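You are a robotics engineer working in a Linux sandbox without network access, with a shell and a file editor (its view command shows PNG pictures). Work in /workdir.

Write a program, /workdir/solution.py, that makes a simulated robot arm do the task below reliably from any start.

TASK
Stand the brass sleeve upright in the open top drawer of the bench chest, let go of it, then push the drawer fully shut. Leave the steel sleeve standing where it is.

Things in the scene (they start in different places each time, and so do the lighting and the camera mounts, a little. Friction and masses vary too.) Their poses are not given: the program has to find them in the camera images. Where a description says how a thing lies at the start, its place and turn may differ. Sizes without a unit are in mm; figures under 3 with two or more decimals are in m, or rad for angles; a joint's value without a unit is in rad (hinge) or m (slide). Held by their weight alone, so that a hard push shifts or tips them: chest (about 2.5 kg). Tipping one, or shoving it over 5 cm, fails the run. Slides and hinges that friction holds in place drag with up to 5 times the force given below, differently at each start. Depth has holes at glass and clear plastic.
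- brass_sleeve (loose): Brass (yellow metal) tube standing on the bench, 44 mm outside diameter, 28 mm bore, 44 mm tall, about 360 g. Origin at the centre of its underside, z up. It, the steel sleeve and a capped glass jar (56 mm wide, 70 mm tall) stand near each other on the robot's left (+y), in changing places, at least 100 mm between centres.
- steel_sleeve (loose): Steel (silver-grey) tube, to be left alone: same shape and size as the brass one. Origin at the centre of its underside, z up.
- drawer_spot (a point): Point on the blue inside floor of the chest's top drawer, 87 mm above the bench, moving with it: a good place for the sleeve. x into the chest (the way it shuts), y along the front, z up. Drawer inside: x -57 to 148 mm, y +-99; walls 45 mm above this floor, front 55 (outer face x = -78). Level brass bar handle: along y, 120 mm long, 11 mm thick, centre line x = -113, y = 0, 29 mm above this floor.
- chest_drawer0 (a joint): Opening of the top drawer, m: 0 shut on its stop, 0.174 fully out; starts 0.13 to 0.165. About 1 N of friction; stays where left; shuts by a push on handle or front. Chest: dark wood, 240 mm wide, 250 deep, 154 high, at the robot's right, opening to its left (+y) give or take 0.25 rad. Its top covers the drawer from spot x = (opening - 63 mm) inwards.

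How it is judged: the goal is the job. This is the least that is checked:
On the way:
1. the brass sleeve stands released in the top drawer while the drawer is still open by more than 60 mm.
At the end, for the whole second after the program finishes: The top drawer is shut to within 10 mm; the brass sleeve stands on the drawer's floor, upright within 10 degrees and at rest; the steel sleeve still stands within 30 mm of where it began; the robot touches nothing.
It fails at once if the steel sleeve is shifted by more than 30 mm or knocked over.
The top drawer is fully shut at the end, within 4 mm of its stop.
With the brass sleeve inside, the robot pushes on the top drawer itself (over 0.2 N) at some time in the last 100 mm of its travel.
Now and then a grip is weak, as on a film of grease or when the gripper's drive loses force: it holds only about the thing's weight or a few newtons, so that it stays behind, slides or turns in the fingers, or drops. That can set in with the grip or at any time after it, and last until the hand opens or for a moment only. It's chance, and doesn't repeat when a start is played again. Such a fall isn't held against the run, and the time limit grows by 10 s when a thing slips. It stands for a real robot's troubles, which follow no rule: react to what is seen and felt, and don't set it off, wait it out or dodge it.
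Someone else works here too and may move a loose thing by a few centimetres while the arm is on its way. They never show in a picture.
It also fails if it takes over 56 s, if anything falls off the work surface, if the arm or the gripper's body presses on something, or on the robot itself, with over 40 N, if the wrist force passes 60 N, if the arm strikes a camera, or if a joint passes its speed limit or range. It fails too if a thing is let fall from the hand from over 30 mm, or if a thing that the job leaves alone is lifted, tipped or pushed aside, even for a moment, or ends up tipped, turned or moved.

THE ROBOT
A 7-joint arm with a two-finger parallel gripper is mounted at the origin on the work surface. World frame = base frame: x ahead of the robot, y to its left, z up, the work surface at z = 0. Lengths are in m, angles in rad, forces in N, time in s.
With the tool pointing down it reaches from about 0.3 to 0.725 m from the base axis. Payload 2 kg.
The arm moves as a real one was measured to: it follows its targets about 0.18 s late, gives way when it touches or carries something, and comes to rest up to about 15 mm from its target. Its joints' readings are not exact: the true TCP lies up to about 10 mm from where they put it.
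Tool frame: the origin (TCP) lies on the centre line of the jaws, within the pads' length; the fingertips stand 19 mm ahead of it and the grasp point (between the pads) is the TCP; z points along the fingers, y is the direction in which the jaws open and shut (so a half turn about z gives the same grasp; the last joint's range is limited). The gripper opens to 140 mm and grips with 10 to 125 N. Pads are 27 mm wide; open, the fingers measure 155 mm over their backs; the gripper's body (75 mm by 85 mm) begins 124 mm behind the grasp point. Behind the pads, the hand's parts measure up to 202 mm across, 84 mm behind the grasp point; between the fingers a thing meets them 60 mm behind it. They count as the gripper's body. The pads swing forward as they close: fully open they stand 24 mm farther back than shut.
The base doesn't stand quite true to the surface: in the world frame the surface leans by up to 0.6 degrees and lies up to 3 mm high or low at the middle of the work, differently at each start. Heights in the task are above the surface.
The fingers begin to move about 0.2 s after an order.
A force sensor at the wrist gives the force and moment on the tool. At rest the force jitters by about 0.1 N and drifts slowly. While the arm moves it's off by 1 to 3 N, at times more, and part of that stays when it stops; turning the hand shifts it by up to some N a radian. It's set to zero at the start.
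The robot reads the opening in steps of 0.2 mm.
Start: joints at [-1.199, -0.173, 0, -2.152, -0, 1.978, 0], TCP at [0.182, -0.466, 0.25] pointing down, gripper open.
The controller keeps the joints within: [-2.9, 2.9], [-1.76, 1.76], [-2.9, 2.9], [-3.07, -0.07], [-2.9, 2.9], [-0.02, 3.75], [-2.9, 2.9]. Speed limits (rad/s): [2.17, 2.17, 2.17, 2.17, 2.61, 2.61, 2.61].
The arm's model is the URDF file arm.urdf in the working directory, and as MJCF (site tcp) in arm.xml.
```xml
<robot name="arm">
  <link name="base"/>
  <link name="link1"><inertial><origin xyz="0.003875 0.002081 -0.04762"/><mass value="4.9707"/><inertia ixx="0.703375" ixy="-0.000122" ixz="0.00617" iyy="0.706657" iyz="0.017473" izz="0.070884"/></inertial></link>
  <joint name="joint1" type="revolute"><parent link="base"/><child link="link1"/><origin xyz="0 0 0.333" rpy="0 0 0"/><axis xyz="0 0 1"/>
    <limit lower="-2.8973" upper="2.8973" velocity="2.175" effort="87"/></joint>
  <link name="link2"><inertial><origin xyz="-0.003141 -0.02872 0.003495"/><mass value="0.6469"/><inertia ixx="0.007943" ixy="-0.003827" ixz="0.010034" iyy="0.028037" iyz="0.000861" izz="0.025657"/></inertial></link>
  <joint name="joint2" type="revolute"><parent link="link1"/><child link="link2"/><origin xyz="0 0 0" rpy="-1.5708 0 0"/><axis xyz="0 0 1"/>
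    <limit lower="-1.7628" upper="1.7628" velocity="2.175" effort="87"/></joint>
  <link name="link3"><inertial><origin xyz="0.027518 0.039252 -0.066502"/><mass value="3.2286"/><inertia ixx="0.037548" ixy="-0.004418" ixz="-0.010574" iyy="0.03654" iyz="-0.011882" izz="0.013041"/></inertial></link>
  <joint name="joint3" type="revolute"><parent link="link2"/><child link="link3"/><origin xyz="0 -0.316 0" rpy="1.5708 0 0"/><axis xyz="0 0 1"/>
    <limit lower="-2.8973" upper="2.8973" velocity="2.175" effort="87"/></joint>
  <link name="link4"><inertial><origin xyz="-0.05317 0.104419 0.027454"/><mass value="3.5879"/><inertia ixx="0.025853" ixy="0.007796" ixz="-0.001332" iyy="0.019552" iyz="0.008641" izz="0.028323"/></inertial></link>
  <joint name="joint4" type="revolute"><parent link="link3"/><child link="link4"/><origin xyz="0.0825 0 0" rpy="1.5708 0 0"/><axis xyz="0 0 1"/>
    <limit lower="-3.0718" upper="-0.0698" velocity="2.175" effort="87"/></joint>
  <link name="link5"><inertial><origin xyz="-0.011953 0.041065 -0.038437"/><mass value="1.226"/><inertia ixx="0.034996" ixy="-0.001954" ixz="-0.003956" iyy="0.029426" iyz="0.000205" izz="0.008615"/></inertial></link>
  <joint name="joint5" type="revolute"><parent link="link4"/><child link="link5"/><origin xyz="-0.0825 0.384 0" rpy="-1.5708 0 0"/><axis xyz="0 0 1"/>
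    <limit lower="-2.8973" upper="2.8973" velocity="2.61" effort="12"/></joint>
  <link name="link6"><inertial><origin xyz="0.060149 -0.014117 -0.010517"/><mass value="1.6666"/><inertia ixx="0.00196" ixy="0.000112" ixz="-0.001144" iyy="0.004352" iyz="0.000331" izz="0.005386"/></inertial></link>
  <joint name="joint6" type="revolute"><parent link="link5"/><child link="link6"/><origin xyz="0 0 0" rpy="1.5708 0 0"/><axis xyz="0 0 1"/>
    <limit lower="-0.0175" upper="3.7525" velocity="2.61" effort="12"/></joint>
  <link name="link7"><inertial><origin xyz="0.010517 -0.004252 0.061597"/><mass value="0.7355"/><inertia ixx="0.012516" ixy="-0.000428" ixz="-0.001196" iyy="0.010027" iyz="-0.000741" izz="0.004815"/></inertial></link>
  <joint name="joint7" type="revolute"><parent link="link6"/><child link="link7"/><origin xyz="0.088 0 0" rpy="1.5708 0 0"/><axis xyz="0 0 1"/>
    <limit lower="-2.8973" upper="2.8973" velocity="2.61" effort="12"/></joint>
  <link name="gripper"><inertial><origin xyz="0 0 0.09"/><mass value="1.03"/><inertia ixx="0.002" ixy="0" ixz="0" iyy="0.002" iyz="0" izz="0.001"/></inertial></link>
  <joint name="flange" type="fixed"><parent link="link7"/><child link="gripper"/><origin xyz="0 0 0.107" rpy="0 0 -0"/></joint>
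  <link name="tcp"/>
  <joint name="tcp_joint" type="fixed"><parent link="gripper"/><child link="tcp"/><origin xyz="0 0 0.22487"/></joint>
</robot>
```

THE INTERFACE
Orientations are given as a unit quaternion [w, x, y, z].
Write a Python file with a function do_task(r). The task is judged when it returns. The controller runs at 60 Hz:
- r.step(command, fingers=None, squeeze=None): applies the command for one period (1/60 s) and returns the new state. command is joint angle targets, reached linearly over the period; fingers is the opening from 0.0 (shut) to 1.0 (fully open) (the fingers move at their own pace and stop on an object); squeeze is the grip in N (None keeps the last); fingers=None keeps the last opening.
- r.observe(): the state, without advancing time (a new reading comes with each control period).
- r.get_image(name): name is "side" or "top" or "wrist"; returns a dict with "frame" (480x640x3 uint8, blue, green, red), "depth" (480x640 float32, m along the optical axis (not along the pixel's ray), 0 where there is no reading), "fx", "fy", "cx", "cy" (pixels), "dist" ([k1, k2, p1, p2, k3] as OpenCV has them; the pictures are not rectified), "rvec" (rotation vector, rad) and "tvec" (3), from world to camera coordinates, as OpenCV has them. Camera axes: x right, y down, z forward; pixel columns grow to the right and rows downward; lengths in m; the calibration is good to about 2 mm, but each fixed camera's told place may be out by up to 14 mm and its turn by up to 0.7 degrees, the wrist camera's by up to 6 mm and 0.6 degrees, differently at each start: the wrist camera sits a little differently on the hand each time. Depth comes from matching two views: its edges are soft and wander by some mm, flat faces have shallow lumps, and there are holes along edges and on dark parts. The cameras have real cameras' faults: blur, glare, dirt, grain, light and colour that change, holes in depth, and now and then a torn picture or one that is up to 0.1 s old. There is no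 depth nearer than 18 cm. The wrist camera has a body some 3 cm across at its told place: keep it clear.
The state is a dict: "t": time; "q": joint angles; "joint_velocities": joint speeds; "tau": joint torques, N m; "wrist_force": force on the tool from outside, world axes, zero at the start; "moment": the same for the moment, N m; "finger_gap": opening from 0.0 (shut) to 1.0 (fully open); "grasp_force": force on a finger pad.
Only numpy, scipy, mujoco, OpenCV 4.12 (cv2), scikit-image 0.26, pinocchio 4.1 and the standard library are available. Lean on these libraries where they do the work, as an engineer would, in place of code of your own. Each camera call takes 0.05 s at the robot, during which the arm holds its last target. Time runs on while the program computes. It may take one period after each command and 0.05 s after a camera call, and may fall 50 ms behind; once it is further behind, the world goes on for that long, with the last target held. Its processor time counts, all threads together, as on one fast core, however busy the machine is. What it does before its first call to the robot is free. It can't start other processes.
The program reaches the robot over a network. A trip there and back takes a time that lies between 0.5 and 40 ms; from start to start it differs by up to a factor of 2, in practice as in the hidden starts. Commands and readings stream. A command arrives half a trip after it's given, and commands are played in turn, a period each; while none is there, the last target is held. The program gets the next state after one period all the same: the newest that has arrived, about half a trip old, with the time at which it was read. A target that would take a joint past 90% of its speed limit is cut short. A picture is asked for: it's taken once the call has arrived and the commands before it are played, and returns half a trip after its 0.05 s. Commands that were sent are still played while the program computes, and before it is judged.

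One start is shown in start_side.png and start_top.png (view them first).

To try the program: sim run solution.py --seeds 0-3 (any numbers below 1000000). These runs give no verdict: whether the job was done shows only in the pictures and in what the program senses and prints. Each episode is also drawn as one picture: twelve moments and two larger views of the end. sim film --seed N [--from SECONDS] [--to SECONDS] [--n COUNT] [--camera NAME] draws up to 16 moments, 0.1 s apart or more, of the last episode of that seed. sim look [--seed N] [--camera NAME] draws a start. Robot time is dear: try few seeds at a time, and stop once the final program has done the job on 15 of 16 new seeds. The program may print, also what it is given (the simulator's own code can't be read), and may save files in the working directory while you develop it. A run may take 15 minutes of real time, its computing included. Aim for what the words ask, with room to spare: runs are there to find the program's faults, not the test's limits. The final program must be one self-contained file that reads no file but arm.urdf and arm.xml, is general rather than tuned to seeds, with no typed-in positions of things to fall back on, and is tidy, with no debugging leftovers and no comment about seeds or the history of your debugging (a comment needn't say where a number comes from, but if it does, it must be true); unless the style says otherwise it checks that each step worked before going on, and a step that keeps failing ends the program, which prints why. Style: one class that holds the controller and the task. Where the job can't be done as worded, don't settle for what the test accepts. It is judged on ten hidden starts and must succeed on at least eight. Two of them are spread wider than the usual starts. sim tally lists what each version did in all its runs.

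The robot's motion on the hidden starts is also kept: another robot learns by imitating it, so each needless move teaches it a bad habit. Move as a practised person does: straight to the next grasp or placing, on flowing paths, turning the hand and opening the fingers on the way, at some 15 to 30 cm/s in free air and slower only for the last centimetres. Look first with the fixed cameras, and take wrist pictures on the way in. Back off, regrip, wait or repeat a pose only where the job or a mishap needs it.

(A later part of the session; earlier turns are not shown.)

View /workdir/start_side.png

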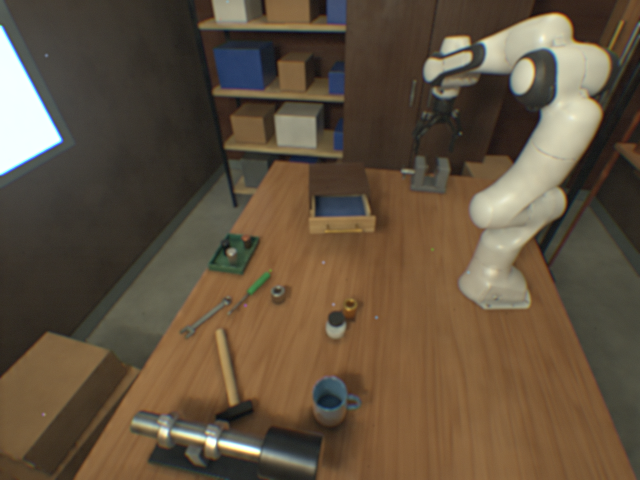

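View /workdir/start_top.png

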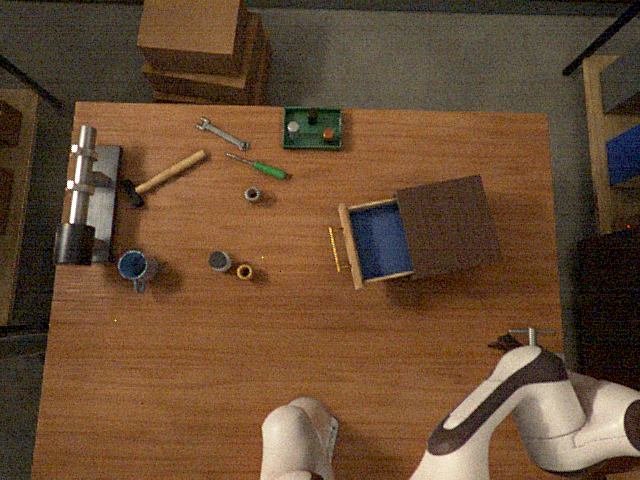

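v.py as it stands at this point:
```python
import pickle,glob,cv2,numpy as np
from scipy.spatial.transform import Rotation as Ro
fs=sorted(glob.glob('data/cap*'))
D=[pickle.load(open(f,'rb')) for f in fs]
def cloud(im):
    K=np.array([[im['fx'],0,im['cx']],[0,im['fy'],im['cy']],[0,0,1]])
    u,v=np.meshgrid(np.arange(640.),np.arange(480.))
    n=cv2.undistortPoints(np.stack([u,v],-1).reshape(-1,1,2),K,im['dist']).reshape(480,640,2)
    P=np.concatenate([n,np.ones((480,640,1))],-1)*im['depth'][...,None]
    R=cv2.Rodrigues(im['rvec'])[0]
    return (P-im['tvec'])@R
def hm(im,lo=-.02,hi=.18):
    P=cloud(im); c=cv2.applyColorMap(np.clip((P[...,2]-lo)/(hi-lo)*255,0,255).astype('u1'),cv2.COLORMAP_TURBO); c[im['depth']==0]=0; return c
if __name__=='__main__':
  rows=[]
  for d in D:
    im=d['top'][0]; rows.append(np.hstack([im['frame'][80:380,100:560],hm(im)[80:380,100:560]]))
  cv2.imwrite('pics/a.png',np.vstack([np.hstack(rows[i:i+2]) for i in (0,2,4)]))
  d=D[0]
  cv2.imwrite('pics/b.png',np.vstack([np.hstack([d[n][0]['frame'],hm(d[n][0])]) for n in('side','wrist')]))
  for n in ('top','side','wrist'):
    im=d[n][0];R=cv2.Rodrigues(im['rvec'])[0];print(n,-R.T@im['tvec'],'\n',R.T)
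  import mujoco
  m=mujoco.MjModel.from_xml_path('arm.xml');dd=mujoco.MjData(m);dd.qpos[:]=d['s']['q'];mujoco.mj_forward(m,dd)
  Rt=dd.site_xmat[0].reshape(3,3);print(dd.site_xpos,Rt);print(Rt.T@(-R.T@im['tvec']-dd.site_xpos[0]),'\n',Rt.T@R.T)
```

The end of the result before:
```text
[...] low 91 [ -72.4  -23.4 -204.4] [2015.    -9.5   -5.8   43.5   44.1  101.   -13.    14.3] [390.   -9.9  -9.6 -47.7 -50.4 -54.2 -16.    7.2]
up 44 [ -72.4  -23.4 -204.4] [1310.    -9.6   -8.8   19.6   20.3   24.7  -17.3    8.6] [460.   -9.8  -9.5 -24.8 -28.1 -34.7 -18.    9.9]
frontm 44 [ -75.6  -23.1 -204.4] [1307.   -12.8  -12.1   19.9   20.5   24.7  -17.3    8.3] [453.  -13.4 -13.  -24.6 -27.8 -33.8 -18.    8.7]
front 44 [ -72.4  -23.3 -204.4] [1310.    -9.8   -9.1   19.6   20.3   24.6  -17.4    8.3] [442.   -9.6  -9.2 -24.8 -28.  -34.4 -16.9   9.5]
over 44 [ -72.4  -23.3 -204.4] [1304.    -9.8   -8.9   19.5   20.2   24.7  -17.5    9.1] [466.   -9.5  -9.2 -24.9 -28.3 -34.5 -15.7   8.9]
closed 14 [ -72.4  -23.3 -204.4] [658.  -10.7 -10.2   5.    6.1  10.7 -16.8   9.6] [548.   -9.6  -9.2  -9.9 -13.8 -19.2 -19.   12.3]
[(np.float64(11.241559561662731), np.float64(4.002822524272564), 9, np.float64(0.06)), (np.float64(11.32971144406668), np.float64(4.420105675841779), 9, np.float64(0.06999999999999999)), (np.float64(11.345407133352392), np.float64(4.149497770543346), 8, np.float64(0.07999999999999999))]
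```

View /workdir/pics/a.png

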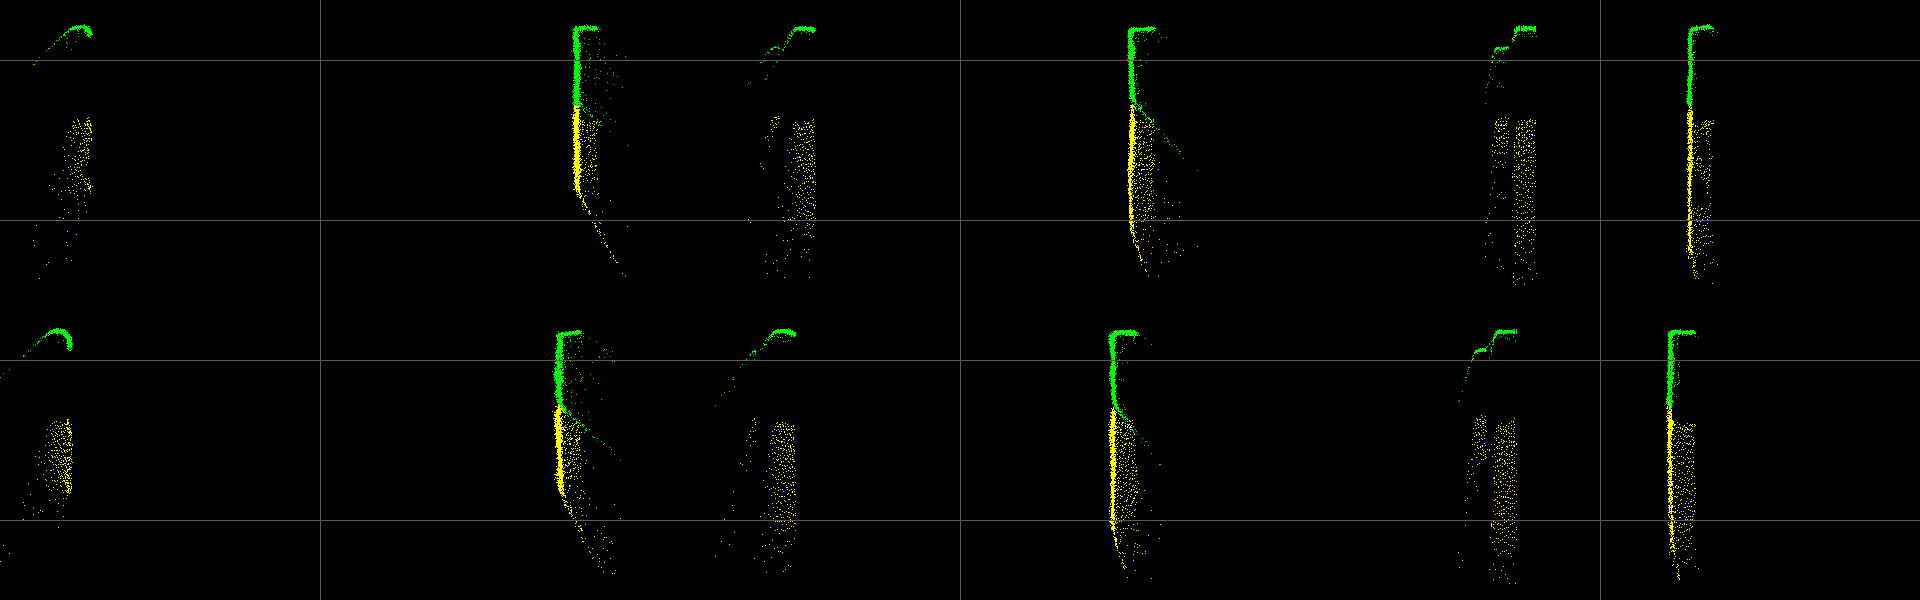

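```bash
cd /workdir; cat > solution.py <<'E'
"""Stand the brass sleeve in the chest's open top drawer, then push the drawer shut.

The top camera gives the layout; wrist pictures taken on the way in give the exact places.
A hand pose is [x, y, z, yaw, tilt]: yaw is the heading of the tool's x axis and tilt a turn
about the jaws' axis, 0 when pointing straight down. Units are m, rad, s and N.
"""
from collections import deque
from types import SimpleNamespace

import cv2
import mujoco
import numpy as np
from scipy import ndimage, optimize, stats
from scipy.spatial.transform import Rotation

DT = 1 / 60

# Sleeve
RADIUS, BORE, LENGTH = 0.022, 0.014, 0.044
MIN_YELLOW = 0.09            # yellowness that parts brass from steel

# Chest: heights above the bench, and places along the drawer from its spot
FLOOR_H, HANDLE_H, FRONT_H, CHEST_H = 0.087, 0.116, 0.142, 0.154
HANDLE_X, FACE_X, INSIDE_X, LID_X = -0.1185, -0.078, -0.057, -0.063
INSIDE_Y, CHEST_WIDTH, CHEST_DEPTH = 0.099, 0.240, 0.250

# Hand
FULL_GAP, OPEN_GAP, RELEASE_GAP, PUSH_GAP = 0.140, 0.080, 0.068, 0.030
PAD_HALF = 0.0135
SQUEEZE = 60.0
HAND_BOXES = np.array([      # centre and half size in the tool frame, at OPEN_GAP
    [0, 0, -0.010, 0.014, 0.048, 0.029],       # pads
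    [0, 0, -0.050, 0.018, 0.070, 0.015],       # knuckles
    [0, 0, -0.095, 0.020, 0.090, 0.030],       # linkage
    [0, 0, -0.185, 0.043, 0.060, 0.061],       # body
    [-0.072, -0.023, -0.204, 0.02, 0.02, 0.02],  # camera
    [0, 0, -0.330, 0.090, 0.090, 0.085]])      # wrist

# Motion
FAST, MEDIUM, SLOW = 0.27, 0.13, 0.035
ACCELERATION, TURN_ACCELERATION, MAX_TURN_RATE = 0.9, 4.0, 1.5
LAG_TAPS = (0.13, 0.19, 0.28)  # the arm is near the mean of its targets this long ago
BASE_RADIUS = 0.33           # paths bend round this circle about the base
TRAVEL_H, HOVER_H, GRASP_H = 0.205, 0.110, 0.028
LEAN = np.pi / 4             # tilt either way that turns a lying sleeve upright

# Map of the bench, as seen from the top camera
CELL = 0.002
MAP_X, MAP_Y = np.meshgrid(np.arange(0.15, 0.9, CELL), np.arange(-0.5, 0.6, CELL))


def heading(angle):
    return np.array([np.cos(angle), np.sin(angle)])


def distance(a, b):
    """Distance between two points as seen from above."""
    return float(np.hypot(a[0] - b[0], a[1] - b[1]))


def to_frame(points, origin, angle):
    """Horizontal coordinates of points in a frame at origin, turned by angle."""
    dx, dy = points[..., 0] - origin[0], points[..., 1] - origin[1]
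    return dx * np.cos(angle) + dy * np.sin(angle), dy * np.cos(angle) - dx * np.sin(angle)


def hand_rotation(pose):
    return Rotation.from_euler("ZXY", [pose[3], np.pi, pose[4]]).as_matrix()


def box_distance(excess):
    """Signed distance to a box, from how far each coordinate exceeds its half size."""
    return np.linalg.norm(np.maximum(excess, 0), axis=-1) + np.minimum(excess.max(axis=-1), 0)


def tube_distance(points, centre, axis):
    """Signed distance from points to the surface of a sleeve."""
    offset = points - centre
    along = (offset * axis).sum(axis=1)
    radial = np.linalg.norm(offset - along[:, None] * axis, axis=1)
    return box_distance(np.c_[abs(radial - (RADIUS + BORE) / 2) - (RADIUS - BORE) / 2,
                              abs(along) - LENGTH / 2])


def yellowness(colour):
    blue, green, red = np.moveaxis(np.asarray(colour, float), -1, 0)
    return (np.minimum(green, red) - blue) / (blue + green + red + 1)


def ring_mean(image, inner, outer):
    """Mean of a map over a ring about each cell."""
    reach = int(outer / CELL) + 1
    radius = CELL * np.hypot(*np.mgrid[-reach:reach + 1, -reach:reach + 1])
    kernel = np.float32((radius >= inner) & (radius <= outer))
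    return cv2.filter2D(np.float32(image), -1, kernel / kernel.sum())


class SleeveStower:
    """The arm's controller, its perception and the task."""

    def __init__(self, robot):
        cv2.setNumThreads(1)
        self.model = mujoco.MjModel.from_xml_path("arm.xml")
        self.data = mujoco.MjData(self.model)
        self.robot = robot
        self.state = robot.observe()
        self.joints = np.array(self.state["q"])
        self.tcp, self.tool = self.forward(self.joints)

        self.pose = np.r_[self.tcp, np.arctan2(self.tool[1, 0], self.tool[0, 0]), 0.0]
        self.start, self.goal = self.pose.copy(), self.pose.copy()
        self.velocity = np.zeros(5)
        self.speed, self.climb, self.turn_rate = FAST, FAST, MAX_TURN_RATE
        self.trail = deque([np.r_[self.state["t"], self.tcp]], maxlen=30)
        self.forces = deque([np.zeros(3)], maxlen=4)
        self.trim, self.trimming = np.zeros(3), True
        self.opening, self.holding, self.lost_at = FULL_GAP, False, None

        self.rays = {}
        self.mount = None        # wrist camera to tool frame
        self.mount_error = np.zeros(3)
        self.chest = None        # yaw, lid (middle of the top's front edge), opening, base (bench z)
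        self.obstacles = None
        self.first_map = None

    # ------------------------------------------------------------------ control

    def forward(self, joints):
        self.data.qpos[:] = joints
        mujoco.mj_kinematics(self.model, self.data)
        return self.data.site_xpos[0].copy(), self.data.site_xmat[0].reshape(3, 3).copy()

    def inverse(self, pose, joints, iterations=2):
        """Joint angles for a pose, with joint 3 kept at zero to fix the elbow."""
        rotation, jacobian = hand_rotation(pose), np.zeros((7, 7))
        jacobian[6, 2] = 1
        for _ in range(iterations):
            position, current = self.forward(joints)
            mujoco.mj_comPos(self.model, self.data)
            mujoco.mj_jacSite(self.model, self.data, jacobian[:3], jacobian[3:6], 0)
            turn = cv2.Rodrigues(rotation @ current.T)[0].ravel()
            error = np.r_[pose[:3] - position, turn, -joints[2]]
            step = np.linalg.solve(jacobian.T @ jacobian + 1e-4 * np.eye(7), jacobian.T @ error)
            low, high = self.model.jnt_range.T
            joints = np.clip(joints + np.clip(step, -0.5, 0.5), low + 0.08, high - 0.08)
        return joints

    def reachable(self, *poses):
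        """Whether the arm can go through the poses in turn without folding up tightly."""
        previous, joints = self.pose, self.joints
        for pose in poses:
            for between in np.linspace(previous, pose, 4)[1:]:
                joints = self.inverse(between, joints, 4)
            position, rotation = self.forward(joints)
            if (np.linalg.norm(position - pose[:3]) > 0.002 or joints[3] < -2.85
                    or abs(rotation - hand_rotation(pose)).max() > 0.02):
                return False
            previous = pose
        return True

    def aim(self, xy=None, z=None, yaw=None, tilt=None, speed=FAST):
        """Change parts of the goal. The hand flows into the new course at the next steps."""
        if xy is not None:
            self.goal[:2], self.speed = xy[:2], speed
        if z is not None:
            self.goal[2], self.climb = z, speed
        if yaw is not None or tilt is not None:
            self.goal[3] = self.goal[3] if yaw is None else yaw
            self.goal[4] = self.goal[4] if tilt is None else tilt
            duration = max(0.85 * distance(self.goal, self.pose) / self.speed, 0.3)
            rate = np.linalg.norm(self.goal[3:] - self.pose[3:]) / duration
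            self.turn_rate = np.clip(rate, 0.3, MAX_TURN_RATE)

    def halt(self):
        """Stop where the hand is now, dropping the lead that the target has on it."""
        self.goal[:3] = self.pose[:3] = self.tcp
        self.velocity[:3] = 0

    def course(self):
        """Vector to the goal, turned aside where the straight line would pass near the base."""
        here, ahead = self.pose[:2], self.goal - self.pose
        radius, length = np.linalg.norm(here), np.linalg.norm(ahead[:2])
        keep_out = min(BASE_RADIUS, radius, np.linalg.norm(self.goal[:2]))
        inward = np.arctan2(-here[1], -here[0])
        bearing = np.arctan2(*to_frame(ahead, (0, 0), inward)[::-1])
        tangent = np.arcsin(keep_out / radius)
        if abs(bearing) < tangent and length > radius * np.cos(bearing):
            ahead[:2] = length * heading(inward + np.copysign(tangent, bearing))
        return ahead

    def advance_pose(self):
        """Move the target one period towards the goal within the speed and acceleration limits."""
        ahead, wanted = self.course(), np.zeros(5)
        groups = ((slice(0, 2), self.speed, ACCELERATION), (slice(2, 3), self.climb, ACCELERATION),
                  (slice(3, 5), self.turn_rate, TURN_ACCELERATION))
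        for part, limit, acceleration in groups:
            length, ease = np.linalg.norm(ahead[part]), 0.05 * acceleration
            braking = np.sqrt(1.7 * acceleration * length + ease ** 2) - ease
            wanted[part] = ahead[part] * min(limit, braking) / max(length, 1e-9)
        wanted[:3] *= FAST / max(np.linalg.norm(wanted[:3]), FAST)
        for part, _, acceleration in groups:
            change = wanted[part] - self.velocity[part]
            self.velocity[part] += change * min(1, acceleration * DT / max(np.linalg.norm(change), 1e-9))
        self.pose += self.velocity * DT

    def update_trim(self):
        """Integrate away the error that friction and load leave, but not the lag along the path."""
        trail = np.array(self.trail)
        times = self.state["t"] - np.array(LAG_TAPS)
        past = np.array([np.interp(times, trail[:, 0], column) for column in trail[:, 1:].T])
        error = past.mean(axis=1) - self.tcp
        motion = (past[:, 0] - past[:, -1]) / (LAG_TAPS[-1] - LAG_TAPS[0])
        error -= motion * (motion @ error) / (motion @ motion + 0.03 ** 2)
        self.trim = np.clip(self.trim + 2.5 * DT * np.clip(error, -0.006, 0.006), -0.02, 0.02)

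    def step(self):
        self.advance_pose()
        if self.trimming:
            self.update_trim()
        self.trail.append(np.r_[self.state["t"], self.pose[:3]])
        self.joints = self.inverse(self.pose + np.r_[self.trim, 0, 0], self.joints)
        self.state = self.robot.step(self.joints, self.opening / FULL_GAP, SQUEEZE)
        self.tcp, self.tool = self.forward(self.state["q"])
        self.forces.append(self.state["wrist_force"])
        if self.holding and self.gap < 2 * RADIUS - 0.006:
            self.holding, self.lost_at = False, self.tcp.copy()

    def run(self, done=None, timeout=8.0):
        """Step until done() or the timeout. False at once if a held sleeve is lost."""
        end, was_holding = self.state["t"] + timeout, self.holding
        while self.state["t"] < end and not (done and done()):
            self.step()
            if was_holding and not self.holding:
                return False
        return True

    def arrived(self, tolerance=0.006):
        turned = abs(self.tool - hand_rotation(self.goal)).max() < 0.06
        return turned and np.linalg.norm(self.tcp - self.goal[:3]) < tolerance

    @property
    def gap(self):
        return self.state["finger_gap"] * FULL_GAP

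    @property
    def force(self):
        return np.mean(self.forces, axis=0)

    # ------------------------------------------------------------------ pictures

    @staticmethod
    def intrinsics(picture):
        return np.array([[picture["fx"], 0, picture["cx"]], [0, picture["fy"], picture["cy"]], [0, 0, 1]])

    @staticmethod
    def camera_to_world(picture):
        rotation = cv2.Rodrigues(np.asarray(picture["rvec"], float))[0].T
        return np.c_[rotation, -rotation @ np.ravel(picture["tvec"])]

    def camera_points(self, name, picture, stride):
        """Points in the camera's frame for every stride-th pixel, and which have a reading."""
        depth = picture["depth"][::stride, ::stride]
        if name not in self.rays:
            rows, columns = stride * np.indices(depth.shape, np.float32)
            flat = cv2.undistortPoints(np.dstack([columns, rows]).reshape(-1, 1, 2),
                                       self.intrinsics(picture), np.asarray(picture["dist"], float))
            self.rays[name] = np.dstack([flat.reshape(*depth.shape, 2), np.ones_like(depth)])
        return self.rays[name] * depth[..., None], depth > 0

    @staticmethod
    def above_bench(points, valid):
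        """Height of each point above a plane fitted to the bench; None if too little of it shows."""
        sample = points[valid & (abs(points[..., 2]) < 0.045) & (points[..., 0] > 0.15)]
        if len(sample) < 800:
            return None
        sample = sample[::len(sample) // 800].astype(float)
        design = np.c_[sample[:, :2], np.ones(len(sample))]
        plane = np.array([0, 0, np.median(sample[:, 2])])
        for share in (80, 75, 70, 70):
            error = abs(design @ plane - sample[:, 2])
            close = error <= np.percentile(error, share)
            plane = np.linalg.lstsq(design[close], sample[close, 2], rcond=None)[0]
        return points[..., 2] - np.float32(points[..., 0] * plane[0] + points[..., 1] * plane[1] + plane[2])

    def calibrate_wrist(self):
        """Measure the wrist camera's sideways error from where it sees the open pads."""
        picture = self.robot.get_image("wrist")
        pose = self.camera_to_world(picture)
        self.mount = self.tool.T @ np.c_[pose[:, :3], pose[:, 3] - self.tcp]
        points, valid = self.camera_points("wrist", picture, 2)
        x, y, z = cv2.transform(points, self.mount)[valid].T
        pads = (abs(x) < 0.03) & (z < 0) & (abs(abs(y) - self.gap / 2) < 0.015)
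        facing = pads & (y > 0)  # the camera sees this pad's inner face
        if facing.sum() > 40:
            error = [np.percentile(x[pads], 5) + PAD_HALF, np.median(y[facing]) - self.gap / 2, 0]
            self.mount_error = np.clip(error, -0.008, 0.008)

    def look(self):
        """What the wrist camera sees beyond the fingers: points, heights and colours, or None."""
        picture = self.robot.get_image("wrist")
        points, valid = self.camera_points("wrist", picture, 2)
        in_tool = cv2.transform(points, self.mount)
        valid &= (abs(in_tool[..., 0]) > 0.035) | (in_tool[..., 2] > 0.035)
        pose = self.camera_to_world(picture)
        pose[:, 3] -= self.tool @ self.mount_error
        points = cv2.transform(points, pose)
        height = self.above_bench(points, valid)
        if height is None:
            return None
        valid &= height > 0.012
        return SimpleNamespace(points=points[valid], height=height[valid],
                               colour=picture["frame"][::2, ::2][valid])

    def survey(self):
        """The top camera's view, with height and colour also as maps at the level of a sleeve's rim."""
        pictures = [self.robot.get_image("top") for _ in range(3)]
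        picture = dict(pictures[-1])
        for key in ("frame", "depth"):
            a, b, c = (shot[key] for shot in pictures)
            picture[key] = np.maximum(np.minimum(a, b), np.minimum(np.maximum(a, b), c))
        points, valid = self.camera_points("top", picture, 1)
        points = cv2.transform(points, self.camera_to_world(picture))
        height = self.above_bench(points, valid)
        if height is None:
            raise RuntimeError("the top camera does not see the bench")
        weight = np.float32(valid)
        smooth = cv2.GaussianBlur(height * weight, (0, 0), 1) / (cv2.GaussianBlur(weight, (0, 0), 1) + 1e-6)
        bench = float(np.median(points[valid & (abs(height) < 0.01)][::20, 2]))

        corners = np.array([[0, 0], [0, -1], [-1, -1], [-1, 0]]) % MAP_X.shape
        world = np.array([[MAP_X[i, j], MAP_Y[i, j], bench + LENGTH] for i, j in corners])
        pixels = cv2.projectPoints(world, picture["rvec"], picture["tvec"],
                                   self.intrinsics(picture), picture["dist"])[0]
        warp = cv2.getPerspectiveTransform(np.float32(pixels), np.float32(corners[:, ::-1]))
        return SimpleNamespace(
            points=points, height=np.where(valid, height, 0), smooth=smooth, frame=picture["frame"], bench=bench,
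            height_map=cv2.warpPerspective(smooth, warp, MAP_X.shape[::-1]),
            colour_map=cv2.warpPerspective(picture["frame"], warp, MAP_X.shape[::-1]))

    # ------------------------------------------------------------------ finding things

    @staticmethod
    def rank_sleeves(scene):
        """Places of raised rings with a dark bore in the top view, the most brass-like first."""
        height = np.minimum(scene.height_map, 0.06)
        rim = ring_mean(scene.colour_map, BORE, RADIUS - 0.001)
        bore = ring_mean(scene.colour_map, 0, BORE - 0.004)
        contrast = 1 - (bore.sum(axis=2) + 1) / (rim.sum(axis=2) + 1)
        raised = ring_mean(height, BORE, RADIUS)
        bump = raised - ring_mean(np.clip(height, 0, 0.02), 0.032, 0.040)
        score = contrast * np.clip(bump / 0.015, 0, 1) * (raised < 0.04) * (MAP_Y > -0.05)
        peaks = (score > 0.12) & (score == cv2.dilate(score, np.ones((25, 25), np.uint8)))
        merit = yellowness(rim[peaks]) + 0.5 * np.minimum(score[peaks], 0.3)
        return np.c_[MAP_X[peaks], MAP_Y[peaks]][np.argsort(-merit)]

    @staticmethod
    def find_chest(scene):
        """The chest in the top view: the tall outline round the drawer's blue floor."""
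        points, height = scene.points, scene.height
        blue = (abs(height - FLOOR_H) < 0.012) & (scene.frame[..., 0] > scene.frame[..., 2])
        blue &= points[..., 1] < 0.15
        labels, _ = ndimage.label((scene.smooth > 0.06) & (scene.smooth < CHEST_H + 0.03))
        votes = np.bincount(labels[blue], minlength=2)[1:]
        if votes.max() < 300:
            return None
        body = labels == 1 + votes.argmax()
        tall = ndimage.binary_opening(body & (scene.smooth > 0.125), np.ones((3, 3))) & (height > 0.125)
        outline, floor = points[tall][:, :2], np.median(points[body & blue], axis=0)
        inward = outline.mean(axis=0) - floor[:2]
        rough, yaw = np.arctan2(inward[1], inward[0]), np.radians(cv2.minAreaRect(outline)[2])
        yaw = rough + (yaw - rough + np.pi / 4) % (np.pi / 2) - np.pi / 4
        x, y = to_frame(outline, (0, 0), yaw)
        (face, back), sides = np.percentile(x, [0.7, 99.5]), np.percentile(y, [1, 99])
        lid = back - CHEST_DEPTH
        return SimpleNamespace(yaw=yaw, opening=lid - face + FACE_X - LID_X, base=scene.bench,
                               lid=lid * heading(yaw) + sides.mean() * heading(yaw + np.pi / 2))

    def along_drawer(self, x):
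        """The place on the drawer's centre line at x from its spot."""
        return self.chest.lid + (x - LID_X - self.chest.opening) * heading(self.chest.yaw)

    def in_drawer(self, points, margin=0.0):
        """Which points lie over the uncovered part of the drawer's floor."""
        x, y = to_frame(points, self.along_drawer(0), self.chest.yaw)
        return ((x > INSIDE_X + margin) & (x < LID_X + self.chest.opening - margin)
                & (abs(y) < INSIDE_Y - margin))

    @staticmethod
    def near_edge(x, y):
        """Offset and slope of the low-x edge of a flat strip across the drawer, or None."""
        rows = np.arange(-0.08, 0.081, 0.016)
        bands = [(row, x[abs(y - row) < 0.008]) for row in rows]
        edge = np.array([(row, np.partition(band, 3)[3]) for row, band in bands if len(band) > 25])
        if len(edge) < 6:
            return None
        slope, offset = stats.siegelslopes(edge[:, 1], edge[:, 0])
        straight = np.median(abs(offset + slope * edge[:, 0] - edge[:, 1])) < 0.002
        return (offset, slope) if straight and abs(slope) < 0.15 else None

    def measure_lid(self, view):
        """Correct the chest's place and turn from the front edge of its top. True if that was seen."""
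        if view is None:
            return False
        chest = self.chest
        x, y = to_frame(view.points, chest.lid, chest.yaw)
        top = (abs(view.height - CHEST_H - 0.002) < 0.007) & (abs(x) < 0.07) & (abs(y) < 0.17)
        edge = self.near_edge(x[top], y[top])
        if edge is None or abs(edge[0]) > 0.045:
            return False
        chest.lid = chest.lid + edge[0] * heading(chest.yaw)
        chest.yaw -= np.arctan(edge[1])
        chest.base = float(np.median(view.points[top, 2])) - CHEST_H
        right, left = np.percentile(to_frame(view.points[top], chest.lid, chest.yaw)[1], [0.5, 99.5])
        if abs(left - right - CHEST_WIDTH) < 0.015:
            chest.lid = chest.lid + (left + right) / 2 * heading(chest.yaw + np.pi / 2)
        return True

    def measure_opening(self, view):
        """Correct the drawer's opening from the outer edge of its front. True if that was seen."""
        if view is None:
            return False
        x, y = to_frame(view.points, self.chest.lid, self.chest.yaw)
        front = (abs(view.height - FRONT_H) < 0.005) & (x > -0.22) & (x < 0)
        edge = self.near_edge(x[front], y[front])
        if edge is None:
            return False
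        self.chest.opening = FACE_X - LID_X - edge[0]
        return True

    @staticmethod
    def fit_sleeve(points, may_lie):
        """Fit the tube to points on its upper part: misfit, centre and heading (None if standing)."""
        top = np.percentile(points[:, 2], 85)
        centre = np.r_[points[:, :2].mean(axis=0), top - LENGTH / 2]
        options = dict(loss="soft_l1", f_scale=0.001, x_scale="jac", max_nfev=12)
        fit = optimize.least_squares(lambda p: tube_distance(points, p, [0, 0, 1]), centre, **options)
        best = (np.percentile(abs(fit.fun), 85), fit.x, None)
        if may_lie:
            ridge = points[points[:, 2] > top - 0.003, :2]
            along = np.linalg.eigh(np.cov(ridge.T))[1][:, 1]
            fit = optimize.least_squares(lambda p: tube_distance(points, p[:3], np.r_[heading(p[3]), 0]),
                                         np.r_[centre, np.arctan2(along[1], along[0])], **options)
            best = min(best, (np.percentile(abs(fit.fun), 85), fit.x[:3], fit.x[3]), key=lambda f: f[0])
        return best

    def find_sleeve(self, view, near, reach, may_lie=False):
        """The brass sleeve within reach of a place in a wrist view, on the bench or in the drawer."""
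        if view is None:
            return None
        above = view.height - FLOOR_H * self.in_drawer(view.points, 0.004)
        x, y = to_frame(view.points, near, 0)
        chosen = (above > 0.031) & (above < LENGTH + 0.008) & (np.hypot(x, y) < reach + RADIUS)
        if chosen.sum() < 40:
            return None
        points, colours = view.points[chosen].astype(float), view.colour[chosen]
        cells = tuple(((points[:, :2] - points[:, :2].min(axis=0)) / 0.004).astype(int).T)
        grid = np.zeros([index.max() + 1 for index in cells], bool)
        grid[cells] = True
        labels = ndimage.label(grid, np.ones((3, 3)))[0][cells]
        found = []
        for label in np.flatnonzero(np.bincount(labels) >= 40):
            blob, yellow = points[labels == label], np.median(yellowness(colours[labels == label]))
            size = np.ptp(np.percentile(blob[:, :2], [3, 97], axis=0), axis=0)
            if yellow < MIN_YELLOW or size.min() < 0.025 or size.max() > 0.065:
                continue
            misfit, centre, lying = self.fit_sleeve(blob[::len(blob) // 200 + 1], may_lie)
            if misfit < 0.0025:
                found.append(SimpleNamespace(xy=centre[:2], base=centre[2] - LENGTH / 2, lying=lying,
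                                             yellow=yellow, stowed=bool(self.in_drawer(centre))))
        return max(found, key=lambda sleeve: sleeve.yellow, default=None)

    # ------------------------------------------------------------------ choosing a grasp

    @staticmethod
    def others(points, height, sleeve_xy):
        """Points, as x, y and height above the bench, on things round the sleeve."""
        radius = np.hypot(*to_frame(points, sleeve_xy, 0))
        keep = (radius > RADIUS + 0.014) & (radius < 0.35) & (height > 0.016) & (height < CHEST_H + 0.02)
        things = np.c_[points[keep][:, :2], height[keep]]
        cells = np.round(things / 0.008) @ [1e6, 1e3, 1]
        return things[np.unique(cells, return_index=True)[1]]

    def clearance(self, pose):
        """Least distance from the obstacles to the hand on its way down to a pose above the bench."""
        offsets = self.obstacles - pose[:3]
        offsets = offsets[np.hypot(offsets[:, 0], offsets[:, 1]) < (0.4 if pose[4] else 0.15)]
        offsets = np.vstack([offsets, offsets[offsets[:, 2] > 0.05] - [0, 0, 0.05], [[1, 1, 1]]])
        local = offsets @ hand_rotation(pose)
        return box_distance(abs(local[:, None] - HAND_BOXES[:, :3]) - HAND_BOXES[:, 3:]).min()

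    def grasp_yaw(self, xy, preferred):
        """The yaw nearest the preferred one that leaves the fingers room beside the sleeve."""
        yaws = preferred + np.radians(np.arange(-90, 91, 15))
        yaws = yaws[abs(np.arctan2(xy[1], xy[0]) - yaws) < 2.6]
        return max(yaws, key=lambda yaw: min(self.clearance(np.r_[xy, GRASP_H, yaw, 0]), 0.035)
                   - 0.008 * abs(yaw - preferred))

    @property
    def drawer_yaw(self):
        """The hand's yaw with the jaws across the drawer and the camera on the chest's side."""
        return self.chest.yaw + np.pi

    # ------------------------------------------------------------------ skills

    def lower(self, z, fast_until=0.014):
        """Go down to z, the last part slowly, stopping on a touch. True if something was touched."""
        resting = self.force[2]
        self.aim(z=z + fast_until, speed=MEDIUM)
        self.run(lambda: self.pose[2] < z + fast_until + 0.006 or self.force[2] > resting + 8)
        self.trimming = False
        self.aim(z=z - 0.014, speed=SLOW)
        self.run(lambda: self.force[2] > resting + 4.5 or self.pose[2] < z - 0.0135, timeout=3.0)
        touched = self.force[2] > resting + 4.5
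        self.aim(z=self.pose[2] + (0.004 if touched else 0), speed=MEDIUM)
        return touched

    def close_on_sleeve(self, z):
        """Go down to z and grip. True if the sleeve is then held firmly."""
        resting = self.force[2]
        self.aim(z=z, speed=MEDIUM)
        self.run(lambda: self.tcp[2] < z + 0.009 or self.force[2] > resting + 10, timeout=3.0)
        if self.force[2] > resting + 10:
            self.halt()
            return False
        self.opening, self.trimming = 0.0, False
        self.run(lambda: self.state["grasp_force"] > 0.6 * SQUEEZE, timeout=0.9)
        self.holding = self.state["grasp_force"] > 0.6 * SQUEEZE and abs(self.gap - 2 * RADIUS) < 0.005
        self.grip_height = self.tcp[2] - z + GRASP_H
        return self.holding

    def let_go(self, z, gap=RELEASE_GAP):
        """Open the fingers and start rising to z."""
        self.holding, self.opening = False, gap
        self.run(lambda: self.gap > 2 * RADIUS + 0.008, timeout=1.5)
        self.trimming = True
        self.aim(z=z)

    def home_in(self, sleeve):
        """Come down over the standing sleeve, steered by wrist pictures. Its place, or None."""
        hover, previous, misses = sleeve.base + HOVER_H, None, 0
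        self.opening = OPEN_GAP
        self.run(lambda: distance(self.pose, sleeve.xy) < 0.07)
        self.aim(z=hover, speed=0.18)
        self.run(lambda: distance(self.tcp, sleeve.xy) < 0.025)
        for _ in range(20):
            view = self.look()
            seen = self.find_sleeve(view, sleeve.xy, 0.08)
            if seen is None:
                misses += 1
                if misses == 5:
                    return None
                self.aim(z=hover + 0.02 * (misses - 1), speed=MEDIUM)
            else:
                self.aim(xy=seen.xy, speed=MEDIUM)
                if distance(seen.xy, sleeve.xy) > 0.02:
                    self.avoid_neighbours(view, seen)
                steady = previous is not None and distance(seen.xy, previous.xy) < 0.006
                lined_up = distance(self.tcp, seen.xy) < 0.012 and abs(self.goal[3] - self.pose[3]) < 0.05
                if steady and lined_up and self.tcp[2] < hover + 0.025:
                    return seen
                self.aim(z=seen.base + HOVER_H - (0.025 if lined_up else 0), speed=MEDIUM)
                sleeve = previous = seen
            self.run(timeout=0.25)
        return None

    def avoid_neighbours(self, view, sleeve):
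        """Turn the hand if the sleeve is found where the fingers would have too little room."""
        self.obstacles = np.vstack([self.others(self.obstacles, self.obstacles[:, 2], sleeve.xy),
                                    self.others(view.points, view.height, sleeve.xy)])
        if self.clearance(np.r_[sleeve.xy, GRASP_H, self.goal[3], 0]) < 0.015:
            self.aim(yaw=self.grasp_yaw(sleeve.xy, self.goal[3]))

    def pick(self, sleeve):
        """Take the standing sleeve from above. True if it is held."""
        between = (self.drawer_yaw + self.pose[3] + 2 * np.arctan2(sleeve.xy[1], sleeve.xy[0])) / 4
        self.aim(xy=sleeve.xy, z=sleeve.base + TRAVEL_H)
        self.aim(yaw=self.grasp_yaw(sleeve.xy, max(between, self.drawer_yaw - 0.4)))
        sleeve = self.home_in(sleeve)
        return sleeve is not None and self.close_on_sleeve(sleeve.base + GRASP_H)

    def place(self):
        """Carry the held sleeve over and stand it in the drawer. True if it was let go there."""
        lifted = self.tcp[2] + 0.045
        self.trimming = True
        self.aim(z=self.chest.base + TRAVEL_H)
        if not self.run(lambda: self.tcp[2] > lifted):
            return False
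        self.aim(xy=self.along_drawer(0), yaw=self.drawer_yaw)
        if not self.run(lambda: distance(self.tcp, self.goal) < 0.04):
            return False
        sightings = 0
        for _ in range(8):
            if self.measure_lid(self.look()):
                sightings += 1
                self.aim(xy=self.along_drawer(0), yaw=self.drawer_yaw, speed=MEDIUM)
                if sightings > 1:
                    break
                self.aim(z=self.chest.base + CHEST_H + 0.005, speed=MEDIUM)
            if not self.run(timeout=0.25):
                return False
        else:
            raise RuntimeError("the wrist camera cannot find the chest")
        self.lower(self.chest.base + FLOOR_H + self.grip_height)
        if not self.holding:
            return False
        self.let_go(self.chest.base + TRAVEL_H - 0.015)
        return True

    def check_stowed(self):
        """Rise from the sleeve and set off for the handle. True if it is seen standing in the drawer."""
        self.run(lambda: self.tcp[2] > self.chest.base + FRONT_H + 0.012)
        self.aim(xy=self.along_drawer(HANDLE_X - PAD_HALF - 0.022))
        self.run(lambda: self.tcp[2] > self.goal[2] - 0.012)
        for _ in range(3):
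            sleeve = self.find_sleeve(self.look(), self.along_drawer(0), 0.1, may_lie=True)
            if sleeve is not None:
                return sleeve.stowed and sleeve.lying is None
            self.run(timeout=0.1)
        return False

    def push_shut(self):
        """Push the handle with the pads' edges until the drawer is felt to meet its stop."""
        chest, contact = self.chest, HANDLE_X - PAD_HALF
        self.opening = PUSH_GAP
        self.aim(xy=self.along_drawer(contact - 0.022), yaw=self.drawer_yaw)
        self.run(lambda: distance(self.tcp, self.goal) < 0.025)
        self.aim(z=chest.base + HANDLE_H + 0.002, speed=0.18)
        self.run(lambda: self.tcp[2] < self.goal[2] + 0.025)

        inward, resting = heading(chest.yaw), self.force
        stop = self.along_drawer(contact + chest.opening)

        def resistance():
            return (resting - self.force)[:2] @ inward

        def remaining(place):
            return (stop - place[:2]) @ inward

        self.aim(xy=stop, speed=MEDIUM)
        self.run(lambda: remaining(self.pose) < 0.018 or resistance() > 14)
        self.trimming = False
        self.aim(xy=stop + 0.025 * inward, speed=SLOW)
        drag = [resistance()]
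        while remaining(self.tcp) > 0.008 and resistance() < 14 and len(drag) < 120:
            self.step()
            drag.append(resistance())
        limit = min(np.median(drag) + 4, 14)
        self.run(lambda: resistance() > limit or remaining(self.pose) < -0.024, timeout=2.0)
        chest.opening = max(remaining(self.tcp), 0)

    def check_shut(self):
        """Draw back and up from the handle. True if the drawer is then seen to be shut."""
        self.aim(xy=self.tcp[:2] - 0.02 * heading(self.chest.yaw), speed=MEDIUM)
        self.run(timeout=0.15)
        self.trimming = True
        self.aim(z=self.chest.base + TRAVEL_H - 0.02)
        self.run(lambda: self.arrived(0.012), timeout=2.0)
        for _ in range(5):
            view = self.look()
            if self.measure_lid(view) and self.measure_opening(view):
                return self.chest.opening < 0.003
            self.run(timeout=0.1)
        raise RuntimeError("cannot see whether the drawer is shut")

    # ------------------------------------------------------------------ the task

    def do(self):
        self.calibrate_wrist()
        scene = self.survey()
        self.chest, places = self.find_chest(scene), self.rank_sleeves(scene)
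        sleeve = SimpleNamespace(xy=places[0], base=scene.bench, lying=None, stowed=False)
        self.obstacles = self.others(scene.points[::2, ::2], scene.height[::2, ::2], sleeve.xy)
        if not (self.pick(sleeve) and self.place() and self.check_stowed()):
            raise RuntimeError("not stowed")
        self.push_shut()
        print(self.check_shut(), self.chest.opening)


def do_task(r):
    try:
        SleeveStower(r).do()
    except RuntimeError as reason:
        print("Stopped:", reason)
E
cat > off.py <<'E'
import pickle,glob,time,numpy as np,solution as S
from v import D
np.set_printoptions(precision=4,suppress=True,linewidth=200)
class R:
    def __init__(s,st,ims): s.st=st;s.ims=ims;s.k=0
    def observe(s): return s.st
    def get_image(s,n): s.k+=1;l=s.ims[n];return l[s.k%len(l)]
def T(f,*a,**k):
    t=time.process_time();o=f(*a,**k);print('   [%s %.0fms]'%(f.__name__,1e3*(time.process_time()-t)),end='');return o
if __name__=='__main__':
  for d in D:
    c=S.SleeveStower(R(d['s'],d));T(c.calibrate_wrist);sc=T(c.survey);p=T(c.rank_sleeves,sc);ch=T(c.find_chest,sc);c.chest=ch
    c.obstacles=T(c.others,sc.points[::2,::2],sc.height[::2,::2],p[0]);y=T(c.grasp_yaw,p[0],1.2)
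    print('\n',c.mount_error,p.ravel(),ch,y,c.clearance(np.r_[p[0],.028,y,0]))
  for f in sorted(glob.glob('data/probe*')):
    top,L,I=pickle.load(open(f,'rb'));r=R(I[0][1],{'top':[top],'wrist':[I[0][2]]})
    c=S.SleeveStower(r);c.calibrate_wrist();sc=c.survey();p=c.rank_sleeves(sc);c.chest=c.find_chest(sc);print(p[0],c.chest)
    for n,s,im in I[1:]:
        r.ims['wrist']=[im];c.tcp,c.tool=c.forward(s['q']);v=T(c.look)
        if n[:2] in('hi','mi','lo','up'): print(n,T(c.find_sleeve,v,p[0],.2,True))
        else: print(n,T(c.measure_lid,v),c.measure_opening(v) if n=='front' else '',c.chest)
E
OMP_NUM_THREADS=1 python3 off.py
```

```text
   [calibrate_wrist 11ms]   [survey 45ms]   [rank_sleeves 66ms]
Traceback (most recent call last):
  File "/workdir/off.py", line 12, in <module>
    c=S.SleeveStower(R(d['s'],d));T(c.calibrate_wrist);sc=T(c.survey);p=T(c.rank_sleeves,sc);ch=T(c.find_chest,sc);c.chest=ch
                                                                                                ~^^^^^^^^^^^^^^^^^
  File "/workdir/off.py", line 9, in T
    t=time.process_time();o=f(*a,**k);print('   [%s %.0fms]'%(f.__name__,1e3*(time.process_time()-t)),end='');return o
                            ~^^^^^^^^
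  File "/workdir/solution.py", line 370, in find_chest
    rough, yaw = np.arctan2(inward[1], inward[0]), np.radians(cv2.minAreaRect(outline)[2])
                                                              ~~~~~~~~~~~~~~~^^^^^^^^^
cv2.error: OpenCV(4.12.0) /io/opencv/modules/imgproc/src/convhull.cpp:143: error: (-215:Assertion failed) total >= 0 && (depth == CV_32F || depth == CV_32S) in function 'convexHull'
```

```bash
cd /workdir; python3 - <<'E'
s=open('solution.py').read()
s=s.replace("self.rays[name] = np.dstack([flat.reshape(*depth.shape, 2), np.ones_like(depth)])","self.rays[name] = np.float32(np.dstack([flat.reshape(*depth.shape, 2), np.ones_like(depth)]))")
open('solution.py','w').write(s)
E
OMP_NUM_THREADS=1 python3 off.py
```

```text
   [calibrate_wrist 11ms]   [survey 46ms]   [rank_sleeves 66ms]
Traceback (most recent call last):
  File "/workdir/off.py", line 12, in <module>
    c=S.SleeveStower(R(d['s'],d));T(c.calibrate_wrist);sc=T(c.survey);p=T(c.rank_sleeves,sc);ch=T(c.find_chest,sc);c.chest=ch
                                                                                                ~^^^^^^^^^^^^^^^^^
  File "/workdir/off.py", line 9, in T
    t=time.process_time();o=f(*a,**k);print('   [%s %.0fms]'%(f.__name__,1e3*(time.process_time()-t)),end='');return o
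                            ~^^^^^^^^
  File "/workdir/solution.py", line 370, in find_chest
    rough, yaw = np.arctan2(inward[1], inward[0]), np.radians(cv2.minAreaRect(outline)[2])
                                                              ~~~~~~~~~~~~~~~^^^^^^^^^
cv2.error: OpenCV(4.12.0) /io/opencv/modules/imgproc/src/convhull.cpp:143: error: (-215:Assertion failed) total >= 0 && (depth == CV_32F || depth == CV_32S) in function 'convexHull'
```

```bash
cd /workdir; python3 -c "
from v import D
print(D[0]['top'][0]['depth'].dtype)"; sed -i 's/depth = picture\["depth"\]\[::stride, ::stride\]/depth = np.float32(picture["depth"][::stride, ::stride])/' solution.py; OMP_NUM_THREADS=1 python3 off.py
```

```text
float32
   [calibrate_wrist 8ms]   [survey 35ms]   [rank_sleeves 62ms]
Traceback (most recent call last):
  File "/workdir/off.py", line 12, in <module>
    c=S.SleeveStower(R(d['s'],d));T(c.calibrate_wrist);sc=T(c.survey);p=T(c.rank_sleeves,sc);ch=T(c.find_chest,sc);c.chest=ch
                                                                                                ~^^^^^^^^^^^^^^^^^
  File "/workdir/off.py", line 9, in T
    t=time.process_time();o=f(*a,**k);print('   [%s %.0fms]'%(f.__name__,1e3*(time.process_time()-t)),end='');return o
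                            ~^^^^^^^^
  File "/workdir/solution.py", line 370, in find_chest
    rough, yaw = np.arctan2(inward[1], inward[0]), np.radians(cv2.minAreaRect(outline)[2])
                                                              ~~~~~~~~~~~~~~~^^^^^^^^^
cv2.error: OpenCV(4.12.0) /io/opencv/modules/imgproc/src/convhull.cpp:143: error: (-215:Assertion failed) total >= 0 && (depth == CV_32F || depth == CV_32S) in function 'convexHull'
```

```bash
cd /workdir; sed -i 's/depth = np.float32(picture\["depth"\]\[::stride, ::stride\])/depth = picture["depth"][::stride, ::stride]/; s/outline, floor = points\[tall\]\[:, :2\],/outline, floor = points[tall][:, :2].copy(),/' solution.py; OMP_NUM_THREADS=1 python3 off.py
```

```text
   [calibrate_wrist 8ms]   [survey 34ms]   [rank_sleeves 63ms]   [find_chest 7ms]   [others 1ms]   [grasp_yaw 1ms]
 [ 0.0044 -0.0008  0.    ] [ 0.396  0.184  0.828 -0.05   0.86   0.078  0.898  0.072  0.652  0.2    0.596 -0.05   0.858  0.038  0.666  0.522  0.524  0.136  0.462  0.4    0.48   0.508  0.38   0.46   0.412  0.408  0.888 -0.002
  0.424  0.456  0.462  0.446] namespace(yaw=np.float64(-1.7860700240342524), opening=np.float64(0.13291098769067017), base=0.007341179996728897, lid=array([ 0.6144, -0.2251])) 1.2 0.06023142062251362
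   [calibrate_wrist 7ms]   [survey 45ms]   [rank_sleeves 60ms]   [find_chest 7ms]   [others 1ms]   [grasp_yaw 1ms]
 [ 0.0041 -0.0016  0.    ] [ 0.548  0.174  0.824 -0.05   0.848  0.072  0.898  0.068  0.644  0.204  0.484  0.25   0.322  0.482  0.346  0.4    0.852  0.036  0.886 -0.004  0.68   0.492  0.364  0.486  0.39   0.444  0.356  0.444] namespace(yaw=np.float64(-1.8302458744062147), opening=np.float64(0.14119145607840283), base=0.008095763623714447, lid=array([ 0.5815, -0.3425])) 1.2 0.028231044935365858
   [calibrate_wrist 7ms]   [survey 30ms]   [rank_sleeves 59ms]   [find_chest 6ms]   [others 1ms]   [grasp_yaw 1ms]
 [0.0027 0.0032 0.    ] [ 0.372  0.274  0.804 -0.034  0.724  0.192  0.488 -0.046  0.45   0.352  0.448  0.322  0.61   0.242  0.33   0.504  0.87   0.018  0.376  0.438  0.824  0.066  0.656  0.542  0.664  0.5    0.706  0.146
  0.578  0.59   0.452  0.59   0.402  0.486  0.362  0.494] namespace(yaw=np.float64(-1.3166508806133916), opening=np.float64(0.12546153548948252), base=-0.0030830632895231247, lid=array([ 0.4437, -0.2103])) 1.2 0.03916748494712132
   [calibrate_wrist 7ms]   [survey 33ms]   [rank_sleeves 59ms]   [find_chest 7ms]   [others 1ms]   [grasp_yaw 1ms]
 [0.0005 0.     0.    ] [ 0.336  0.312  0.642  0.516  0.82  -0.05   0.844  0.066  0.446  0.128  0.878  0.066  0.664  0.17   0.392  0.416  0.884 -0.01   0.436  0.416  0.844  0.034  0.412  0.516  0.462  0.514  0.486  0.584
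  0.452  0.452  0.414  0.458] namespace(yaw=np.float64(-1.531360478721977), opening=np.float64(0.11898090929306125), base=0.002962630707770586, lid=array([ 0.4436, -0.2873])) 1.2 0.09579047855511975
   [calibrate_wrist 6ms]   [survey 30ms]   [rank_sleeves 58ms]   [find_chest 6ms]   [others 1ms]   [grasp_yaw 1ms]
 [-0.0048 -0.002   0.    ] [ 0.698  0.094  0.814 -0.05   0.838  0.068  0.426  0.166  0.878  0.068  0.394  0.408  0.514  0.334  0.728  0.154  0.508  0.298  0.668  0.258  0.634  0.478  0.878 -0.004  0.398  0.446  0.358  0.452] namespace(yaw=np.float64(-1.6953076298715892), opening=np.float64(0.11421542640890149), base=-0.0025274036452174187, lid=array([ 0.5438, -0.3092])) 1.2 0.04489201767849518
   [calibrate_wrist 7ms]   [survey 30ms]   [rank_sleeves 57ms]   [find_chest 6ms]   [others 1ms]   [grasp_yaw 1ms]
 [-0.0007  0.0001  0.    ] [ 0.6    0.158  0.812 -0.048  0.63   0.506  0.498 -0.032  0.566 -0.012  0.876  0.076  0.836  0.076  0.596 -0.018  0.682 -0.036  0.65  -0.03   0.484  0.292  0.73  -0.048  0.474  0.172  0.876  0.002
  0.334  0.446  0.412  0.45   0.414  0.494  0.374  0.458] namespace(yaw=np.float64(-1.8050742084150038), opening=np.float64(0.13417771410837281), base=-0.011288831010460854, lid=array([ 0.5702, -0.1856])) 1.2 0.04573714226377204
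[0.372 0.274] namespace(yaw=np.float64(-1.3166508806133916), opening=np.float64(0.12546153548948252), base=-0.0030830632895231247, lid=array([ 0.4437, -0.2103]))
   [look 2ms]   [find_sleeve 0ms]him None
   [look 2ms]   [find_sleeve 7ms]hi namespace(xy=array([0.3931, 0.2608]), base=np.float64(0.007595004603522467), lying=None, yellow=np.float64(0.2441860465116279), stowed=False)
   [look 2ms]   [find_sleeve 8ms]mid namespace(xy=array([0.3918, 0.2613]), base=np.float64(0.007380879622679023), lying=None, yellow=np.float64(0.2631578947368421), stowed=False)
   [look 2ms]   [find_sleeve 7ms]low namespace(xy=array([0.3918, 0.2607]), base=np.float64(0.006894359992665175), lying=None, yellow=np.float64(0.2571428571428571), stowed=False)
   [look 2ms]   [find_sleeve 7ms]up namespace(xy=array([0.3949, 0.2615]), base=np.float64(0.007696648293370058), lying=None, yellow=np.float64(0.26582278481012656), stowed=False)
   [look 2ms]   [measure_lid 0ms]frontm False  namespace(yaw=np.float64(-1.3166508806133916), opening=np.float64(0.12546153548948252), base=-0.0030830632895231247, lid=array([ 0.4437, -0.2103]))
   [look 2ms]   [measure_lid 0ms]front False True namespace(yaw=np.float64(-1.3166508806133916), opening=np.float64(0.10601296806096229), base=-0.0030830632895231247, lid=array([ 0.4437, -0.2103]))
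   [look 2ms]   [measure_lid 1ms]over True  namespace(yaw=np.float64(-1.3446577529790165), opening=np.float64(0.10601296806096229), base=0.007797553300857546, lid=array([ 0.4666, -0.2409]))
   [look 2ms]   [measure_lid 1ms]closed True  namespace(yaw=np.float64(-1.33677337722009), opening=np.float64(0.10601296806096229), base=0.008008255720138552, lid=array([ 0.4663, -0.2422]))
[0.548 0.174] namespace(yaw=np.float64(-1.8302458744062147), opening=np.float64(0.14119145607840283), base=0.008095763623714447, lid=array([ 0.5815, -0.3425]))
   [look 2ms]   [find_sleeve 0ms]him None
   [look 2ms]   [find_sleeve 8ms]hi namespace(xy=array([0.5491, 0.175 ]), base=np.float64(0.010592125939892262), lying=None, yellow=np.float64(0.14088660578386605), stowed=False)
   [look 2ms]   [find_sleeve 7ms]mid namespace(xy=array([0.5481, 0.1747]), base=np.float64(0.01033079308025927), lying=None, yellow=np.float64(0.11868550757655741), stowed=False)
   [look 2ms]   [find_sleeve 7ms]low namespace(xy=array([0.5472, 0.1742]), base=np.float64(0.010433949430888365), lying=None, yellow=np.float64(0.11940298507462686), stowed=False)
   [look 2ms]   [find_sleeve 6ms]up namespace(xy=array([0.55  , 0.1749]), base=np.float64(0.010312513618110253), lying=None, yellow=np.float64(0.17629382491378243), stowed=False)
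   [look 2ms]   [measure_lid 0ms]frontm False  namespace(yaw=np.float64(-1.8302458744062147), opening=np.float64(0.14119145607840283), base=0.008095763623714447, lid=array([ 0.5815, -0.3425]))
   [look 2ms]   [measure_lid 0ms]front False True namespace(yaw=np.float64(-1.8302458744062147), opening=np.float64(0.14021332012034843), base=0.008095763623714447, lid=array([ 0.5815, -0.3425]))
   [look 2ms]   [measure_lid 1ms]over True  namespace(yaw=np.float64(-1.804830126196004), opening=np.float64(0.14021332012034843), base=0.008940174341201784, lid=array([ 0.5773, -0.3614]))
   [look 2ms]   [measure_lid 1ms]closed True  namespace(yaw=np.float64(-1.8058953743016015), opening=np.float64(0.14021332012034843), base=0.008801712751388552, lid=array([ 0.5767, -0.3618]))
```

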